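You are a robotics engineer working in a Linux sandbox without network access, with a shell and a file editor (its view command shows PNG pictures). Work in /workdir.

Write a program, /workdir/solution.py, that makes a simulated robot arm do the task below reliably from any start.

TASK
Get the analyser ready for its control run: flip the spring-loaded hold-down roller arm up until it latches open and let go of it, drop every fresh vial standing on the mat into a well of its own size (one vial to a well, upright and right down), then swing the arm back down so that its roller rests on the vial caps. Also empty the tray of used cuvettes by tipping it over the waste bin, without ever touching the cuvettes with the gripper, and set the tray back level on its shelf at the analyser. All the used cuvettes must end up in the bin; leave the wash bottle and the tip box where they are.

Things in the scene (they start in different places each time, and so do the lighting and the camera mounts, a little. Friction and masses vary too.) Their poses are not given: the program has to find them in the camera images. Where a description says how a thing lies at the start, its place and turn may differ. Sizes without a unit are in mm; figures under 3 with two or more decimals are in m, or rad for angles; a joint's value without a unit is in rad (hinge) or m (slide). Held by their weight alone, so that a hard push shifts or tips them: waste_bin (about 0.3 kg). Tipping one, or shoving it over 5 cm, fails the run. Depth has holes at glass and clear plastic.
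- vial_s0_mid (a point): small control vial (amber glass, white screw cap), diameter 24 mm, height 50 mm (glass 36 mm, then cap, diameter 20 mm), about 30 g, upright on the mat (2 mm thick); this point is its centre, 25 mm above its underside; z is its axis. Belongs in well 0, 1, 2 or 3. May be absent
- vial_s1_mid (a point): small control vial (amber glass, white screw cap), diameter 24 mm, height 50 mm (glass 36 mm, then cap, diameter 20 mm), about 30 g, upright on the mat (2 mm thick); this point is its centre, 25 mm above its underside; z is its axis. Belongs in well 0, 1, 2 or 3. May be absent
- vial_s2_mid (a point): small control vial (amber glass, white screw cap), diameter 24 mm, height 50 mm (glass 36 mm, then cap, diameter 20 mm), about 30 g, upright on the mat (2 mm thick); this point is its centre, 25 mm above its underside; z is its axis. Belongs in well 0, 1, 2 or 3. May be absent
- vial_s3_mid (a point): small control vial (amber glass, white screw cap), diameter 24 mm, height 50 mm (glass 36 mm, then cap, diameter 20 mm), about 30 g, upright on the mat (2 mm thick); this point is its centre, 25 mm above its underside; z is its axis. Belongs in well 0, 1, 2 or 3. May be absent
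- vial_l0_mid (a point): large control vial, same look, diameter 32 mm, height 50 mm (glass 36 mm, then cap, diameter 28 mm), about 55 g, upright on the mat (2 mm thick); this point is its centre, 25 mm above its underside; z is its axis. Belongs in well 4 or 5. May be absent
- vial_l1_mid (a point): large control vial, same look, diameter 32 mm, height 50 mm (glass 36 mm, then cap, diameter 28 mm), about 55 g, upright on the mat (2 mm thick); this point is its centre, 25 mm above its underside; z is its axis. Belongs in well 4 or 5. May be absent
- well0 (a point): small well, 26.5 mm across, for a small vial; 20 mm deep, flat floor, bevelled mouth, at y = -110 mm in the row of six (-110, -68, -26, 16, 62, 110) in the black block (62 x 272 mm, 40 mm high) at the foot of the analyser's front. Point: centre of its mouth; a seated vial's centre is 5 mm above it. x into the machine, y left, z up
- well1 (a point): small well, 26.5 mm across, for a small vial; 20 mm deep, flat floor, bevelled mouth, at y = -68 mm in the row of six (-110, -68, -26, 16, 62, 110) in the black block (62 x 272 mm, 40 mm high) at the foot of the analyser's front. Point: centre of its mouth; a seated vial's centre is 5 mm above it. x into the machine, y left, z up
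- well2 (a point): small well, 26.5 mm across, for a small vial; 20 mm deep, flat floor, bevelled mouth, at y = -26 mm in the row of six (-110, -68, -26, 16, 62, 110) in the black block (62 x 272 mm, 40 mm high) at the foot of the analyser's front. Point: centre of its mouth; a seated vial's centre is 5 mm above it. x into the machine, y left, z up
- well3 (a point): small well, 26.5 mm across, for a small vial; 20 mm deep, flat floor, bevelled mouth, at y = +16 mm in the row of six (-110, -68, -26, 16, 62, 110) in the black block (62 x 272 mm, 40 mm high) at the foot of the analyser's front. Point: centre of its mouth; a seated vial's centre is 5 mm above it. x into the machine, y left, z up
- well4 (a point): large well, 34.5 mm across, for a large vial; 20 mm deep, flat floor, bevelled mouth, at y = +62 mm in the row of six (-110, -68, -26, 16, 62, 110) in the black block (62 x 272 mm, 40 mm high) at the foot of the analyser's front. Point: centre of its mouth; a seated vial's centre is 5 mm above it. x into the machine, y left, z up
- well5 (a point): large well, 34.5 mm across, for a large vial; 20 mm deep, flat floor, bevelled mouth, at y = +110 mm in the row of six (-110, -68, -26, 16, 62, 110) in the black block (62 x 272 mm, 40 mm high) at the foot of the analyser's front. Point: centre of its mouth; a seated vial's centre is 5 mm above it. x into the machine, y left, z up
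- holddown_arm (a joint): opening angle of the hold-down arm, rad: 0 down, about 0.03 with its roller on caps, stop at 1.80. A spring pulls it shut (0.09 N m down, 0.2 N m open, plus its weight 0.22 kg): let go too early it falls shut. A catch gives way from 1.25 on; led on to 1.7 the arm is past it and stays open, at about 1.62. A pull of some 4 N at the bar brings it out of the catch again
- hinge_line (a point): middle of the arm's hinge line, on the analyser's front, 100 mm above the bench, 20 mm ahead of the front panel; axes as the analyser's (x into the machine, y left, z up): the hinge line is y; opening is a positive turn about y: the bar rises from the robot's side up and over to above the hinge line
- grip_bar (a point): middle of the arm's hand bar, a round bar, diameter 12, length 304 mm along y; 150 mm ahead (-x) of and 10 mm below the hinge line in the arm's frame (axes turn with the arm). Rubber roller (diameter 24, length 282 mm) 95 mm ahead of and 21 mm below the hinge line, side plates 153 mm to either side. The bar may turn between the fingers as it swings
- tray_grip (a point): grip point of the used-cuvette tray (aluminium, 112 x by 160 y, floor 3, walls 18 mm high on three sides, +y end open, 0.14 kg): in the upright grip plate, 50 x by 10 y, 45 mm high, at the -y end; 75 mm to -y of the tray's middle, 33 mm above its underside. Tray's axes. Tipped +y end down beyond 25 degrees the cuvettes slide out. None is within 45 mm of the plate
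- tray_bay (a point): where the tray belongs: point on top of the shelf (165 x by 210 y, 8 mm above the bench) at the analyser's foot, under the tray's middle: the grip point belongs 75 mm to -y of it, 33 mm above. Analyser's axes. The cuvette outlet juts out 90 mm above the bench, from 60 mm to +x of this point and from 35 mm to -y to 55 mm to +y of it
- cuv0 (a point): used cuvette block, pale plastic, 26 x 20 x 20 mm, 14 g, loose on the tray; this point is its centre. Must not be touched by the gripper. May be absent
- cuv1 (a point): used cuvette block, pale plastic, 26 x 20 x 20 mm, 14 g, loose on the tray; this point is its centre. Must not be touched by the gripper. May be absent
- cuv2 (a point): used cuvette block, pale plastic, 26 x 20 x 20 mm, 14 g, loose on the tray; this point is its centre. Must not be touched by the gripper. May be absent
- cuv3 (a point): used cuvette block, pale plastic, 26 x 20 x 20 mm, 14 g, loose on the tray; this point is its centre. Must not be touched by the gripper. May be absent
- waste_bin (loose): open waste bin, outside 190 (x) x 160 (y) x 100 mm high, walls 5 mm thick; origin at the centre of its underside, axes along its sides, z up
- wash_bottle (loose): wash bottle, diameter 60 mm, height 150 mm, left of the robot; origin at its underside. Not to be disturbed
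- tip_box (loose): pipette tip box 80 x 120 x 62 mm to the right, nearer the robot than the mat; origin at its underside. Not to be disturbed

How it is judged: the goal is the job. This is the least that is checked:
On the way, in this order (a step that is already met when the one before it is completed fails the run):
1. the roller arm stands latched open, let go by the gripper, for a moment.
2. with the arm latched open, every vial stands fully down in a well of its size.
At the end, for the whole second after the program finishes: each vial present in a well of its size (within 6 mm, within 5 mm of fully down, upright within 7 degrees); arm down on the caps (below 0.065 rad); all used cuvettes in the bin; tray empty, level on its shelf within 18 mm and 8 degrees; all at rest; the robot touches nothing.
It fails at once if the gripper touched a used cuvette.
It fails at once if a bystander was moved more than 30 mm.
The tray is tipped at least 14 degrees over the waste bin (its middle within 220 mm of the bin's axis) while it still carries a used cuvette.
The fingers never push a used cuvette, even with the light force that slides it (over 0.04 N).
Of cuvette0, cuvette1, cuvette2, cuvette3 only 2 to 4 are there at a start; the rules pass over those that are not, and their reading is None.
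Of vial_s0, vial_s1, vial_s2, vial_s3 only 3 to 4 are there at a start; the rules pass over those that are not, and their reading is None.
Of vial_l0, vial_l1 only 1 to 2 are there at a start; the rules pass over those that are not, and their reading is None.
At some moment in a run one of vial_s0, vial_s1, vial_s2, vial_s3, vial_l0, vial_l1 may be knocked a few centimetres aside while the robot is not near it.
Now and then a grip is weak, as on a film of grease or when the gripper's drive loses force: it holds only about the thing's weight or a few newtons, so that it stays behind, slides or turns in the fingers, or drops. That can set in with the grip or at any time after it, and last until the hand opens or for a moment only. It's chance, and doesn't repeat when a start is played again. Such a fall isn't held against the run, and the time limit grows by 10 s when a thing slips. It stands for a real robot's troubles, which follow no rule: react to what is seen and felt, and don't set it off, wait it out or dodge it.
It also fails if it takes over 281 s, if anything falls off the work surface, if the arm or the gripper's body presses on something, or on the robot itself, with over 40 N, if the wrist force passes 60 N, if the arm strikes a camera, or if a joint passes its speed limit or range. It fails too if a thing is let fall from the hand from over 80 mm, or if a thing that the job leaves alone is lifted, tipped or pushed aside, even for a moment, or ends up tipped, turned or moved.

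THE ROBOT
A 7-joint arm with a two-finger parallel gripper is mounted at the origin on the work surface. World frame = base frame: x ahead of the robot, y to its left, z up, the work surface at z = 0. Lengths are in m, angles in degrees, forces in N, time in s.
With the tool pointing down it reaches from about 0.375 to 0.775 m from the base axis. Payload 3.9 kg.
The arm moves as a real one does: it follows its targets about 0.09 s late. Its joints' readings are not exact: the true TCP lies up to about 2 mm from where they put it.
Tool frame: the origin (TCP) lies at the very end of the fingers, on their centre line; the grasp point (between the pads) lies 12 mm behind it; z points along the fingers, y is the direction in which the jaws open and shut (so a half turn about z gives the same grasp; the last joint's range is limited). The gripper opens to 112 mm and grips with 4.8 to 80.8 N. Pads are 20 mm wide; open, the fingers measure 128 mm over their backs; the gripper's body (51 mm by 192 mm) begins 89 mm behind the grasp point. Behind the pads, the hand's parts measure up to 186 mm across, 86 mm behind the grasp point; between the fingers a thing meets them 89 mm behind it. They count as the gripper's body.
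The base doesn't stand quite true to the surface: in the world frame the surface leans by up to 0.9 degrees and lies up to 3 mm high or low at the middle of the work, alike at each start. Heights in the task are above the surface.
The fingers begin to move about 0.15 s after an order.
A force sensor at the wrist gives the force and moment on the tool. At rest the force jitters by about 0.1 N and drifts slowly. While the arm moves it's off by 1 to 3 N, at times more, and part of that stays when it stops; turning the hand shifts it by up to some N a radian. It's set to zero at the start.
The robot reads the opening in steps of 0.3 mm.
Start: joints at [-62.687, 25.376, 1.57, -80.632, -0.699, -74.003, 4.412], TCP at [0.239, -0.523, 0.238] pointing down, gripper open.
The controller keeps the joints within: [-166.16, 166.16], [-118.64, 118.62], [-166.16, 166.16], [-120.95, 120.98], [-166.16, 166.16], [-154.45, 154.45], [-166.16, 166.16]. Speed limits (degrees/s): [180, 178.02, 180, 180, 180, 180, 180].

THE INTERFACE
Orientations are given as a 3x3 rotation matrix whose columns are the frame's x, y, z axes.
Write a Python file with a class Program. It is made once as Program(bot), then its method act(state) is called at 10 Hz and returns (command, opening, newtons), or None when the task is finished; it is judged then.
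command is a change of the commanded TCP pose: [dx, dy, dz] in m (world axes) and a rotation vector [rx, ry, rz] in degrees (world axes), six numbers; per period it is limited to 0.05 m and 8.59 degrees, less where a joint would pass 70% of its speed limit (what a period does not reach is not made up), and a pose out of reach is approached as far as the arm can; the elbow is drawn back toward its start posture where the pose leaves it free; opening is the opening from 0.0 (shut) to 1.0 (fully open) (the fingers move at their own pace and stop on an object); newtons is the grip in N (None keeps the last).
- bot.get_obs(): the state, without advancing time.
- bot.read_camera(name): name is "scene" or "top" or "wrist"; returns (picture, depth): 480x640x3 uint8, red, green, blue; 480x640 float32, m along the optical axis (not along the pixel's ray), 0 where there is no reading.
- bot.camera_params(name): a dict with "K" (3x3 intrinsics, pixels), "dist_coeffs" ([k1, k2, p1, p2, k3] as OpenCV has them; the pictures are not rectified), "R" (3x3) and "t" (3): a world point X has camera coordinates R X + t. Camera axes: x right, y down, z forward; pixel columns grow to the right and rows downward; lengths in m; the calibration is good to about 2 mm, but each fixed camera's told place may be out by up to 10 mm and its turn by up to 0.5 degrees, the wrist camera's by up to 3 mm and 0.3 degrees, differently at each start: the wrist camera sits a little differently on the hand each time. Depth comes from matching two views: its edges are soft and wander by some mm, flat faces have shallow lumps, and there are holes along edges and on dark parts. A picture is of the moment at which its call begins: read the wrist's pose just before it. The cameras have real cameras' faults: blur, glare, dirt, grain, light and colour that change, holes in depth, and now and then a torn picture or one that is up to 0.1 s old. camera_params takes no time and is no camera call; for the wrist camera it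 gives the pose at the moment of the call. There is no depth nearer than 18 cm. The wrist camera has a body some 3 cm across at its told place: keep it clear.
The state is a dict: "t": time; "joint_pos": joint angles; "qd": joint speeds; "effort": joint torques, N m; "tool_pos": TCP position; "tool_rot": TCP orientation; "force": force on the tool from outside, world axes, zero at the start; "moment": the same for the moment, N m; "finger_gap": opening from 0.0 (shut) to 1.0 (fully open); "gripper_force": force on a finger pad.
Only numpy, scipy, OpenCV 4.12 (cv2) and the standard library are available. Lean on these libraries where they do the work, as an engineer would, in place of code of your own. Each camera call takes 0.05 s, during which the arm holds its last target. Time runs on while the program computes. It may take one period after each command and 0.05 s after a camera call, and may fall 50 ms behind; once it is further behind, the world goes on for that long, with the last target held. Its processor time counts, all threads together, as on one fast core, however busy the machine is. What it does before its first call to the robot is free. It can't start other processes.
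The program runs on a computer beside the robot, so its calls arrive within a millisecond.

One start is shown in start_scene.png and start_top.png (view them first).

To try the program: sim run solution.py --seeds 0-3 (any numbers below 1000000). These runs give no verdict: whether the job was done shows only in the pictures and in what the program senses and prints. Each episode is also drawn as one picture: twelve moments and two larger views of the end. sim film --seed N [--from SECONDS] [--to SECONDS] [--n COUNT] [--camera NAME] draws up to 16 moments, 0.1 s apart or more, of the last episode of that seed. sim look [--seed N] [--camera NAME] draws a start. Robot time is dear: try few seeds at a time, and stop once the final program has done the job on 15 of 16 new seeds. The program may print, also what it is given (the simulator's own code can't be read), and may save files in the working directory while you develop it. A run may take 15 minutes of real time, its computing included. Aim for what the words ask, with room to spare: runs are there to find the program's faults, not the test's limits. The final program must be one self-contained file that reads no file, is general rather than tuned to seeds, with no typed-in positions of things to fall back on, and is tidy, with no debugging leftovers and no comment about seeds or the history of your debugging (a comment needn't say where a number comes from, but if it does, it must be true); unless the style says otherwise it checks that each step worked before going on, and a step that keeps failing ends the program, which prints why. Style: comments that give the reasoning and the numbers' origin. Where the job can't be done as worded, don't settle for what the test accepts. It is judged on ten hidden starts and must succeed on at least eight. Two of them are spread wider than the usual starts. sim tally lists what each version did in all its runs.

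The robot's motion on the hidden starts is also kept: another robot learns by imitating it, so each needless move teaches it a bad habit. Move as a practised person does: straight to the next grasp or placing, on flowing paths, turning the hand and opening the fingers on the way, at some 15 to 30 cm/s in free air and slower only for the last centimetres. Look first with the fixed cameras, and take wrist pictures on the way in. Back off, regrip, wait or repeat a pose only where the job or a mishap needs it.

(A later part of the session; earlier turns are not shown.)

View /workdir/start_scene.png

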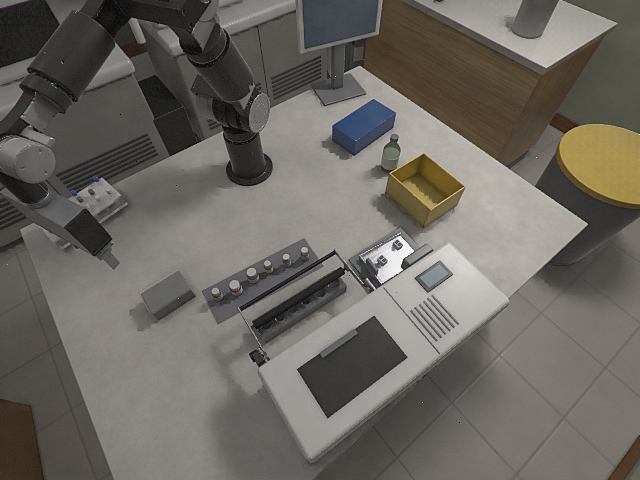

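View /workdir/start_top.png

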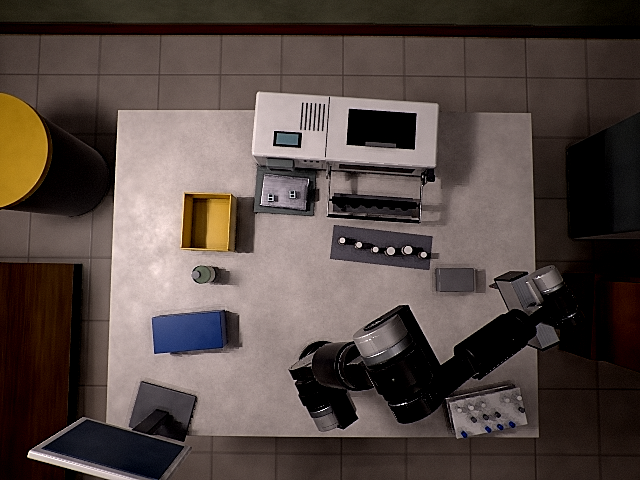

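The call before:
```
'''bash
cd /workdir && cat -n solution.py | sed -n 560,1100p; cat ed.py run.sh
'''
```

```text
   560	        yield from self.empty_tray()
   561	        self.note("done")
   562	
   563	    # ---- Sensing ----
   564	
   565	    @property
   566	    def gap(self):
   567	        return self.state["finger_gap"] * MAX_GAP
   568	
   569	    @property
   570	    def force(self):
   571	        """Only changes over a short move mean anything: the reading shifts as the hand turns."""
   572	        return self.state["force"] @ self.frame.rot
   573	
   574	    @property
   575	    def tcp(self):
   576	        return self.frame.local(self.state["tool_pos"])
   577	
   578	    @property
   579	    def target(self):
   580	        yaw, roll, pitch = Rotation.from_matrix(self.frame.rot.T @ self.rot @ DOWN).as_euler("ZXY")
   581	        return pose(*self.frame.local(self.pos), yaw, roll, -pitch)
   582	
   583	    def weak(self):
   584	        return self.state["gripper_force"] < self.grip.least
   585	
   586	    def picture(self, name):
   587	        params = self.bot.camera_params(name)
   588	        rgb, depth = self.bot.read_camera(name)
   589	        if name not in self.rays:
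   590	            grid = np.dstack(np.meshgrid(*(np.arange(n, dtype=np.float32) for n in depth.shape[::-1])))
   591	            flat = cv2.undistortPoints(grid.reshape(-1, 1, 2), params["K"], params["dist_coeffs"])
   592	            self.rays[name] = np.dstack([flat.reshape(grid.shape), np.ones_like(depth)])
   593	        eye = -params["R"].T @ params["t"]
   594	        if name == "wrist":
   595	            eye = eye - self.state["tool_rot"] @ self.camera_error
   596	        return View(rgb, depth, self.rays[name], params["R"], eye)
   597	
   598	    def wrist_view(self):
   599	        """A wrist picture, slid along the hand's axis until the bench is at z = 0.
   600	
   601	        Pictures are taken while moving along that axis, so this also undoes the error of a stale one.
   602	        """
   603	        view = self.picture("wrist").set_frame(self.frame)
   604	        z = view.z[::4, ::4]
   605	        z = z[np.abs(z) < 0.016]
   606	        if len(z) > 200:
   607	            axis = hand_rot(self.target)[:, 2]
   608	            view.shift(-axis * np.percentile(z, 30) / axis[2])  # the lower part: bench, not mat or shelf
   609	        return view
   610	
   611	    def measure_frame(self, find):
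   612	        """A correction to the frame from one wrist picture: bench plane, then what find reports."""
   613	        view = self.picture("wrist").set_frame(self.frame)
   614	        plane = view.bench_plane()
   615	        where = None if plane is None else find(view.set_frame(self.frame.levelled(plane)))
   616	        return None if where is None else np.r_[plane, where]
   617	
   618	    def refine_frame(self, corrections):
   619	        best = np.median(corrections, axis=0)
   620	        self.frame = self.frame.levelled(best[:3]).moved(*best[3:])
   621	
   622	    def survey(self):
   623	        """Find everything roughly, before moving.
   624	
   625	        Each fixed camera's findings are taken relative to the analyser as that camera sees it,
   626	        so that most of its mounting error cancels.
   627	        """
   628	        wrists = [self.picture("wrist") for _ in range(3)]
   629	        hand = Frame(self.state["tool_rot"], self.state["tool_pos"])
   630	        errors = [e for e in (find_camera_error(view.set_frame(hand)) for view in wrists) if e is not None]
   631	        if errors:
   632	            self.camera_error = np.median(errors, axis=0)
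   633	        for _ in range(TRIES):
   634	            views = [self.picture(name) for name in ("top", "scene")]
   635	            frames = [find_analyser(view) for view in views]
   636	            views = [view.set_frame(frame) for view, frame in zip(views, frames) if frame]
   637	            self.bin = find_bin(views)
   638	            self.loose, sightings = [], [vial for view in views for vial in find_caps_from_afar(view)]
   639	            for vial in sightings:
   640	                if all(np.linalg.norm(vial.centre - other.centre) > 0.025 for other in self.loose):
   641	                    self.loose.append(vial)
   642	            if len(views) == 2 and self.bin is not None and 4 <= len(self.loose) <= 6:
   643	                break
   644	        if self.bin is None or not self.loose:
   645	            raise Failure("the fixed cameras do not show the analyser, the bin and the vials")
   646	        # A vial that only one camera shows is looked at, but counted only once the wrist has seen it.
   647	        self.vial_count = len(sightings) - len(self.loose)
   648	        self.spots = [vial.centre[:2] for vial in self.loose]
   649	        self.clutter = find_clutter(views, self.loose)
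   650	        planes = [p for p in (view.set_frame(Frame()).bench_plane() for view in wrists) if p is not None]
   651	        bench = Frame().levelled(np.median(planes, axis=0)) if planes else Frame()
   652	        self.frame = bench.moved(*np.mean([[*bench.local(f.origin)[:2], np.arctan2(f.rot[1, 0], f.rot[0, 0])]
   653	                                           for f in frames if f], axis=0))
   654	        self.note(f"found the analyser, the bin and {len(self.loose)} vials")
   655	
   656	    def strain(self, q):
   657	        """0 for a pose the arm takes with ease; else how far (m) it is into a limit or a singularity."""
   658	        rot = self.frame.rot @ hand_rot(q)
   659	        reach = self.frame.world(q[:3]) - HAND_LENGTH * rot[:, 2] - SHOULDER
   660	        distance, bearing = np.linalg.norm(reach), np.arctan2(reach[1], reach[0])
   661	        cosine = (distance ** 2 + FOREARM ** 2 - UPPER_ARM ** 2) / (2 * distance * FOREARM)
   662	        pitch = np.arcsin(reach[2] / distance) - np.arccos(np.clip(cosine, -1, 1))
   663	        forearm = np.r_[np.cos(pitch) * turn2(bearing)[:, 0], np.sin(pitch)]
   664	        # The wrist must stay bent by 10 degrees, and the last joint some 25 degrees short of its end.
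   665	        awkward = max(0, 0.17 - np.arccos(np.clip(forearm @ rot[:, 2], -1, 1))) + max(0, abs(q[3] - bearing) - 2.45)
   666	        return max(0, NEAR_REACH - distance, distance - FAR_REACH) + TURN_RADIUS * awkward
   667	
   668	    # ---- Moving ----
   669	
   670	    def step(self, q):
   671	        if np.linalg.norm(self.force) > 48:  # the wrist's limit is 60 N
   672	            raise Failure("the hand has run into something")
   673	        # The controller drops what it cannot do at 126 degrees/s of a joint, or near a joint's end.
   674	        self.adrift |= np.abs(self.state["qd"]).max() > 115 or abs(self.state["joint_pos"][6]) > 164
   675	        pos, rot = self.frame.world(q[:3]), self.frame.rot @ hand_rot(q)
   676	        shift, turn = pos - self.pos, Rotation.from_matrix(rot @ self.rot.T).as_rotvec()
   677	        self.speed = np.hypot(np.linalg.norm(shift), TURN_RADIUS * np.linalg.norm(turn)) / DT
   678	        self.pos, self.rot = pos, rot
   679	        yield np.r_[shift, np.degrees(turn)]
   680	
   681	    def hold(self, periods):
   682	        for _ in range(periods):
   683	            yield from self.step(self.target)
   684	
   685	    def move(self, *legs, end_speed=0.0, stop=None):
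   686	        """Follow the legs; returns False if stop() cut the move short."""
   687	        legs, self.way_out = [*self.way_out, *legs], []
   688	        for q in plan_path(self.target, legs, self.speed, end_speed):
   689	            yield from self.step(q)
   690	            if stop and stop():
   691	                return False
   692	        return True
   693	
   694	    def halt(self):
   695	        """Stop, and go no lower: fingers that have shut on nothing must not come down on what they lost."""
   696	        yield from self.step(at_height(self.target, max(self.target[2], self.tcp[2] + 0.005)))
   697	        yield from self.hold(2)
   698	
   699	    def find_pose_again(self):
   700	        """If commands may have been cut short, see where the arm has got to and order the rest again."""
   701	        if self.adrift:
   702	            goal = self.target
   703	            yield from self.hold(4)  # the controller works off its own errors in about 0.4 s
   704	            self.pos, self.rot, self.adrift = self.state["tool_pos"], self.state["tool_rot"], False
   705	            yield from self.move(Leg(goal, NEAR))
   706	
   707	    def press(self, *legs, newtons=6.0, stop=None):
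   708	        """Move down along the legs; on meeting something, take the pressure off and return False."""
   709	        rest = self.force[2]
   710	        arrived = yield from self.move(*legs, stop=lambda: self.force[2] - rest > newtons or stop and stop())
   711	        self.felt = self.force
   712	        if not arrived:
   713	            yield from self.step(at_height(self.target, self.tcp[2]))
   714	        return arrived
   715	
   716	    def look(self, q, measure, still=False):
   717	        """Go to q and return what measure() made of three wrist pictures.
   718	
   719	        Normally they are taken in passing, coming in along the hand's axis, and the next move
   720	        carries on at that speed.  With still, the hand stops at q for them.
   721	        """
   722	        stride = 0.0 if still else LOOK_SPEED * DT
   723	        first = backed_off(q, 2 * stride)
   724	        if still:
   725	            yield from self.move(Leg(q))
   726	            yield from self.hold(2)
   727	        else:
   728	            yield from self.move(Leg(backed_off(first, 0.028), blend=0.03), Leg(first, NEAR), end_speed=LOOK_SPEED)
   729	        yield from self.find_pose_again()
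   730	        results = [measure()]
   731	        for strides_left in (1, 0):
   732	            yield from self.step(backed_off(q, strides_left * stride))
   733	            results.append(measure())
   734	        return [r for r in results if r is not None]
   735	
   736	    def take(self, q, width, grip, gap):
   737	        """Come in along the hand's axis with the fingers gap apart and grip something width wide."""
   738	        self.gap_order, self.grip = gap, grip
   739	        # Any sideways correction is made while the tips are still above the thing.
   740	        above = backed_off(q, 0.05)
   741	        aside = np.linalg.norm(np.cross(self.target[:3] - q[:3], hand_rot(q)[:, 2]))
   742	        if not (yield from self.press(Leg(above, 0.2 if aside < 0.008 else 0.08, 0.015), Leg(q, NEAR), newtons=9)):
   743	            self.adrift = True
   744	            return False
   745	        for _ in range(TRIES):
   746	            self.gap_order = 0.0
   747	            for period in range(15):
   748	                last = self.gap
   749	                yield from self.hold(1)
   750	                if period >= 2 and abs(self.gap - last) < 0.0005 or self.state["gripper_force"] > 0.9 * grip.newtons:
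   751	                    break
   752	            if abs(self.gap - width) > 0.003:
   753	                break
   754	            if not self.weak():
   755	                return True
   756	            self.note("the grip is weak; gripping again")
   757	            yield from self.let_go(width + 0.006)
   758	        self.adrift = True
   759	        yield from self.let_go(gap)
   760	        return False
   761	
   762	    def let_go(self, gap):
   763	        self.gap_order = gap
   764	        for _ in range(15):
   765	            yield from self.hold(1)
   766	            if self.gap > gap - 0.003:
   767	                break
   768	
   769	    # ---- The roller arm ----
   770	
   771	    def swing(self, start, end):
   772	        """Lead the bar along its arc; False if it slips out.
   773	
   774	        Turning between the upright fingers, the bar rolls along a pad by up to 6 mm per radian.  The
   775	        hand yields to any pull along the arm beyond the sensor's 2.5 N of error, and so follows it.
   776	        """
   777	        rest, give = self.felt, 0.0
   778	        for u in (1 - np.cos(np.linspace(0, np.pi, 23)[1:])) / 2:  # 2.2 s, 18 cm/s at its fastest
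   779	            angle = start + u * (end - start)
   780	            x, z = turn2(-angle) @ BAR / np.linalg.norm(BAR)
   781	            pull = (self.force - rest) @ [x, 0, z]
   782	            give += np.clip(0.00018 * (pull - np.clip(pull, -2.5, 2.5)), -0.0015, 0.0015)
   783	            yield from self.step(bar_pose(angle) + give * pose(x, 0, z))
   784	            if self.gap < BAR_DIA / 2:
   785	                self.note("the bar has slipped out")
   786	                return False
   787	            if end < angle < 0.12 and self.force[2] - rest[2] > 6:  # the roller has met the caps
   788	                break
   789	        return True
   790	
   791	    def leave_bar(self, gap):
   792	        """Let go, and plan to rise off the bar and draw back from where the open arm would stand."""
   793	        yield from self.let_go(gap)
   794	        above = raised(self.target, 0.045)
   795	        self.way_out = [Leg(above, blend=0.015)]
   796	        if above[0] > -0.07:
   797	            self.way_out.append(Leg(pose(-0.09, 0, max(above[2], 0.275), above[3] + 0.6), blend=0.06))
   798	
   799	    def locate_wells(self):
   800	        """Fix the frame on the block, with the hand turned as it will be over the wells."""
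   801	        found = yield from self.look(pose(WELL_X - 0.05, 0, 0.16, tilt=TILT), lambda: self.measure_frame(find_block))
   802	        if found:
   803	            self.refine_frame(found)
   804	        return bool(found)
   805	
   806	    def open_arm(self):
   807	        grasp = bar_pose(0)
   808	        for attempt in range(TRIES):
   809	            self.gap_order = 0.040
   810	            found = yield from self.look(raised(grasp, 0.07), lambda: self.measure_frame(find_bar), still=attempt > 0)
   811	            if found:
   812	                self.refine_frame(found)
   813	                swung = ((yield from self.take(grasp, BAR_DIA, BAR_GRIP, 0.040))
   814	                         and (yield from self.swing(0, PAST_CATCH)))
   815	                yield from self.leave_bar(0.046)  # wide enough for the bar to sink back 15 mm into its catch
   816	                if not swung:
   817	                    continue
   818	            # The wells lie open only if the arm has stayed up, so this look is also the check.
   819	            if (yield from self.locate_wells()):
   820	                self.note("the arm is latched open")
   821	                return
   822	        raise Failure("the roller arm cannot be latched open")
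   823	
   824	    def close_arm(self):
   825	        grasp = bar_pose(LATCHED)
   826	        for _ in range(TRIES):
   827	            # The hand turns only once its body is above the bar, and comes over it from the front.
   828	            here = self.target
   829	            yield from self.move(Leg(pose(here[0] - 0.02, here[1] * 0.8, max(here[2], 0.17), here[3], 0, here[5]), blend=0.06),
< truncated lines 271-318 >
...for v in self.loose)
   878	        self.vial_count = min(max(self.vial_count, known), len(WELL_Y))
   879	
   880	    def load_vials(self):
   881	        dropped = False
   882	        for _ in range(len(WELL_Y) + 3 * TRIES):
   883	            if not self.loose and len(self.seated) < self.vial_count:
   884	                yield from self.search(self.spots[0])
   885	            if not self.loose:
   886	                break
   887	            # Fallen vials first, as they may roll away or lie across a well; then the nearest.
   888	            order = sorted(self.loose, key=lambda v: (v.axis[2] > 0.98, np.linalg.norm(v.centre - self.tcp)))
   889	            for margin, vial in product((0.0015, -0.002), order):
   890	                grasp = self.upright_grasp(vial, margin)
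   891	                rescue = self.plan_rescue(vial, margin) if grasp is None and vial.dia else None
   892	                if grasp is not None or rescue:
   893	                    break
   894	            else:
   895	                raise Failure("the remaining vials lie where the hand cannot get at them")
   896	            in_order = yield from (self.rescue(vial, *rescue) if rescue else self.load_vial(vial, grasp, margin))
   897	            if not in_order:
   898	                dropped = True
   899	                yield from self.search(self.tcp[:2])
   900	        sizes = list(WELL_FOR[list(self.seated)])
   901	        # A shortfall with nothing dropped and nothing more to be found was a miscount from afar.
   902	        if self.loose or sizes.count(SMALL) < 3 or LARGE not in sizes or dropped and len(sizes) < self.vial_count:
   903	            raise Failure(f"only {len(sizes)} of {self.vial_count} vials could be put in their wells")
   904	
   905	    def load_vial(self, vial, grasp, margin):
   906	        """One try at one vial.  Returns False if it got away and has to be looked for."""
   907	        for still in (False, True):
   908	            views = []
   909	
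   910	            def measure():
   911	                views.append(self.wrist_view())
   912	                return find_upright(views[-1], vial.centre[2] - VIAL_HEIGHT / 2)
   913	
   914	            # From 100 mm out the cap is in front of the fingers and clear of their shadow in the depth.
   915	            seen = agreed((yield from self.look(backed_off(grasp, 0.10), measure, still)))
   916	            self.update_loose(seen, views[-1])
   917	            if not any(v is vial for v in self.loose):
   918	                break
   919	        else:
   920	            self.note("no upright vial where one should be")
   921	            self.loose = [v for v in self.loose if v is not vial]
   922	            yield from self.search(vial.centre[:2])
   923	            return True
   924	        # A vial that was knocked a little way can still be taken on this approach.
   925	        nearby = [v for v in seen if np.linalg.norm(v.centre - vial.centre) < 0.045]
   926	        if not nearby:
   927	            self.note("a vial has been moved")
   928	            return True
   929	        vial = min(nearby, key=lambda v: np.linalg.norm(v.centre - grasp[:3]))
   930	        grasp = self.upright_grasp(vial, min(margin, 0), [grasp[3]])
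   931	        if grasp is None:
   932	            return True
   933	        free = [i for i in np.flatnonzero(WELL_FOR == vial.dia) if i not in self.seated]
   934	        if not free:
   935	            raise Failure("there is no free well of this vial's size")
   936	        well = min(free, key=lambda i: abs(WELL_Y[i] - vial.centre[1]))
   937	
   938	        if not (yield from self.take(grasp, vial.dia, VIAL_GRIP, vial.dia + 0.010)):
   939	            self.note("missed the vial")
   940	            self.way_out = [Leg(backed_off(grasp, 0.08))]
   941	            return True
   942	        # The jaws centre the vial between them; along the pads it stays where it stood.
   943	        ahead = (vial.centre - self.tcp)[:2] @ turn2(grasp[3])[:, 0]
   944	        seat = pose(WELL_X - ahead, WELL_Y[well], WELL_FLOOR + VIAL_HEIGHT / 2 + 0.001, tilt=TILT)
   945	        seat[:2] += self.well_offset
   946	
   947	        def lost():
   948	            return self.gap < vial.dia - 0.007  # less than its cap
   949	
   950	        def slipping():  # on the way up there is still time to put it back
   951	            return lost() or self.weak() and np.linalg.norm(self.target[:2] - grasp[:2]) < 0.008
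   952	
   953	        carried = yield from self.move(Leg(raised(grasp, 0.012), 0.08), Leg(at_height(grasp, max(CARRY_Z, grasp[2] + 0.04))),
   954	                                       Leg(at_height(seat, CARRY_Z)), Leg(raised(seat, 0.033), NEAR),
   955	                                       end_speed=SLOW, stop=slipping)
   956	        if carried:
   957	            yield from self.find_pose_again()
   958	            if (yield from self.insert(seat, vial.dia, lost)):
   959	                self.loose = [v for v in self.loose if v is not vial]
   960	                self.seated.add(well)
   961	                self.note(f"vial in well {well}")
   962	                yield from self.let_go(vial.dia + 0.008)
   963	                self.way_out = [Leg(backed_off(seat, 0.11), blend=0.06)]
   964	                return True
   965	        yield from self.halt()
   966	        if not lost():
   967	            self.note("putting the vial back to take it afresh")
   968	            if carried:
   969	                yield from self.move(Leg(at_height(seat, CARRY_Z)), Leg(at_height(grasp, CARRY_Z)),
   970	                                     Leg(raised(grasp, 0.03), NEAR), end_speed=SLOW, stop=lost)
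   971	            if not lost():
   972	                yield from self.press(Leg(grasp, SLOW), stop=lost)
   973	        # Lost when the tips had barely cleared its cap, it has only stayed behind.
   974	        in_place = np.linalg.norm(self.tcp - grasp[:3]) < 0.05 or not lost()
   975	        self.note("the vial stayed behind" if in_place else "the vial has dropped")
   976	        yield from self.let_go(vial.dia + 0.010)
   977	        self.way_out = [Leg(at_height(self.target, max(self.target[2], 0.10)))]
   978	        if not in_place:
   979	            self.loose = [v for v in self.loose if v is not vial]
   980	        elif carried and not (yield from self.locate_wells()):  # it jammed: were the wells badly measured?
   981	            raise Failure("the wells can no longer be seen")
   982	        return in_place
   983	
   984	    def insert(self, seat, dia, lost):
   985	        """Lower the held vial into its well; True once it is felt to be deep enough to let go.
   986	
   987	        The mouth is 19 mm above the seat and leaves 1.25 mm of play.  The descent is slow, so that
   988	        the arm's tracking error dies down before the mouth, and unbroken, as joints that have
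   989	        stopped start again with a jerk.  If the vial meets the bevel, the hand goes the way of the
   990	        first push it feels; later ones are mostly friction.
   991	        """
   992	        aim = seat.copy()
   993	        for _ in range(TRIES - 1):
   994	            rest, q, way, stuck = self.force, self.target, None, 0
   995	            while q[2] > seat[2] and stuck < 7:
   996	                if lost():
   997	                    return False
   998	                push = self.force - rest
   999	                sideways = np.linalg.norm(push[:2])
  1000	                # Fingers closed down to the cap mean that the vial has slid and meets the floor early.
  1001	                deep = seat[2] + (0.026 if self.gap < dia - 0.0025 else 0.012)
  1002	                if push[2] < 5:
  1003	                    q[2] = max(seat[2], q[2] - (0.0035 if q[2] > seat[2] + 0.010 else 0.0045))
  1004	                    if sideways > 3.5:  # more than the sensor's error in motion: rubbing on the wall
  1005	                        q[:2] += 0.0004 * push[:2] / sideways
  1006	                elif self.tcp[2] < deep:
  1007	                    yield from self.step(at_height(q, self.tcp[2]))
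  1008	                    break
  1009	                else:
  1010	                    way = push[:2] / max(sideways, 1.0) if way is None else way
  1011	                    q, stuck = at_height(q, self.tcp[2] - 0.001) + pose(*0.0006 * way, 0), stuck + 1
  1012	                yield from self.step(q)
  1013	            if stuck < 7:
  1014	                self.well_offset += 0.3 * np.clip(q[:2] - seat[:2], -0.002, 0.002)
  1015	                return not lost()
  1016	            self.note("the vial has caught on the well's mouth")
  1017	            aim[:2] += 0.002 * way
  1018	            yield from self.move(Leg(raised(aim, 0.038), 0.08))
  1019	        return False
  1020	
  1021	    def search(self, xy):
  1022	        """Look over the bench, first round xy, until every vial is accounted for."""
  1023	        def measure():
  1024	            views.append(self.wrist_view())
  1025	            upright = [v for base in (MAT_Z, WELL_FLOOR, BLOCK_Z) for v in find_upright(views[-1], base)
  1026	                       if (base != MAT_Z) == (box_distance(v.centre[:2] - [WELL_X, 0], BLOCK_SIZE) < 0)]
  1027	            return upright + find_fallen(views[-1], upright)
  1028	
  1029	        # From 25 cm up the camera takes in 30 cm ahead of the hand and 30 cm to either side.
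  1030	        side = np.clip(xy[1], -0.25, 0.1)
  1031	        for x, y, z, tilt in ((-0.27, side, 0.25, TILT), (-0.15, side, 0.20, TILT), (-0.27, -0.25, 0.25, TILT),
  1032	                              (-0.27, 0.15, 0.25, TILT), (-0.34, side, 0.30, -TILT)):
  1033	            views = []
  1034	            seen = agreed((yield from self.look(pose(x, y, z, tilt=tilt), measure, still=True)))
  1035	            strays = []
  1036	            for vial in seen:
  1037	                well = np.argmin(np.abs(WELL_Y - vial.centre[1]))
  1038	                home = [WELL_X, WELL_Y[well], WELL_FLOOR + VIAL_HEIGHT / 2]
  1039	                in_well = np.linalg.norm(vial.centre - home) < 0.007
  1040	                if in_well and vial.dia == WELL_FOR[well] and vial.axis[2] > 0.98:
  1041	                    self.seated.add(well)
  1042	                elif not (in_well and well in self.seated):
  1043	                    strays.append(vial)
  1044	            self.update_loose(strays, views[-1])
  1045	            self.note(f"{len(self.seated)} vials seated, {len(self.loose)} loose, "
  1046	                      f"{sum(v.axis[2] < 0.98 for v in self.loose)} of them fallen")
  1047	            if len(self.seated) + len(self.loose) >= self.vial_count:
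  1048	                return
  1049	
  1050	    def rescue_grasps(self, vial):
  1051	        """Ways to take a vial that the usual grasp cannot, best first, as (grasp, width, pitch).
  1052	
  1053	        pitch is the turn about the jaws' axis before setting it down.  A hand that leans 40 degrees
  1054	        towards the cap can stand a lying vial up and then leans 50 degrees the other way.  Where
  1055	        there is no room for that, the vial is just moved into the open, if need be held end to end.
  1056	        """
  1057	        azimuth = np.arctan2(vial.axis[1], vial.axis[0])
  1058	        standing = vial.axis[2] > 0.98
  1059	        floor = vial.centre[2] - resting_height(vial.dia, vial.axis)
  1060	        turns = np.arange(12) * np.pi / 6 if standing else np.arange(4) * np.pi / 2
  1061	        options = []
  1062	        for turn, tilt in product(turns, np.radians([-48, -40, -25, -10, 0, 10, 18, 25, 32, 40, 48])):
  1063	            yaw = (azimuth + turn + np.pi) % (2 * np.pi) - np.pi
  1064	            q = pose(*(vial.centre - 0.002 * vial.axis), yaw, 0, tilt)
  1065	            # The tips go up to 8 mm past the axis, but a pad's corner stays 3 mm off the floor.
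  1066	            q = backed_off(q, -min(0.008, (q[2] - floor - 0.003 - 0.010 * abs(np.sin(tilt))) / np.cos(tilt)))
  1067	            elevation = np.arctan2(vial.axis[2], vial.axis[:2] @ turn2(yaw)[:, 0])
  1068	            to_upright = (np.pi / 2 - elevation + np.pi) % (2 * np.pi) - np.pi
  1069	            if not standing and abs(np.sin(turn)) > 0.5:
  1070	                options.append((4 + abs(tilt), q + pose(*0.002 * vial.axis), VIAL_HEIGHT, 0.0))
  1071	            elif abs(tilt + to_upright) < np.radians(56):
  1072	                options.append((max(abs(tilt), abs(tilt + to_upright)) + 0.2 * (tilt + to_upright < 0), q, vial.dia, to_upright))
  1073	            else:
  1074	                options.append((2 + abs(tilt), q, vial.dia, 0.0))
  1075	        return [option[1:] for option in sorted(options, key=lambda o: o[0] + 0.1 * abs(o[1][3]))]
  1076	
  1077	    def plan_rescue(self, vial, margin):
  1078	        """A grasp and a free spot on the mat such that hand and arm are clear all the way, or None."""
  1079	        points = self.obstacles(vial)
  1080	
  1081	        def clear(poses, width, strain):
  1082	            return (all(self.strain(q) <= strain for q in poses)
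  1083	                    and all(hand_clearance(q, width + 0.012, points) > margin for q in poses))
  1084	
  1085	        spots = [s for s in self.spots if np.min(np.linalg.norm(points[:, :2] - s, axis=1)) > 0.032]
  1086	        for grasp, width, pitch in self.rescue_grasps(vial):
  1087	            lifted = at_height(grasp, CARRY_Z + 0.01)
  1088	            if not clear([*np.linspace(grasp, lifted, 3), backed_off(grasp, 0.07)], width, 0.01 if margin > 0 else 0.035):
  1089	                continue
  1090	            in_hand = hand_rot(grasp).T @ np.c_[vial.centre - grasp[:3], vial.axis]
  1091	            ends = []
  1092	            for spot, yaw in product(spots, np.radians(np.arange(-120, 121, 30))):
  1093	                end = pose(*spot, 0, yaw, 0, grasp[5] + pitch)
  1094	                offset, axis = (hand_rot(end) @ in_hand).T
  1095	                end[:3] += (MAT_Z + resting_height(vial.dia, axis)) * UP - offset
  1096	                # A vial that stays lying is laid along y, best with its cap away from the arm's
  1097	                # base, since that is the side to which the hand has room to lean.
  1098	                if abs(axis[0]) < 0.3:
  1099	                    cost = np.linalg.norm(end[:2] - grasp[:2]) + TURN_RADIUS * abs(yaw - grasp[3])
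  1100	                    ends.append((cost - axis[1] * np.sign(self.frame.world(end[:3])[1]), end,
s=open('/workdir/solution.py').read()
def rep(a,b):
    global s
    assert s.count(a)==1,(s.count(a),a)
    s=s.replace(a,b)
def span(a,b,new):
    global s
    i=s.index(a);j=s.index(b,i);s=s[:i]+new+s[j:]
def save(): open('/workdir/solution.py','w').write(s)
#!/bin/bash
# usage: run.sh seeds [extra tail]
cat solution.py devtail.py $2 > dev.py
sim run dev.py --seeds $1 > out.txt 2>&1
awk '/^seed [0-9]+:/{s=$2;sub(":","",s)} /LOG/{system("mv "$2" d/s"s".pkl")}' out.txt
cat out.txt >> all.txt; cat out.txt
```

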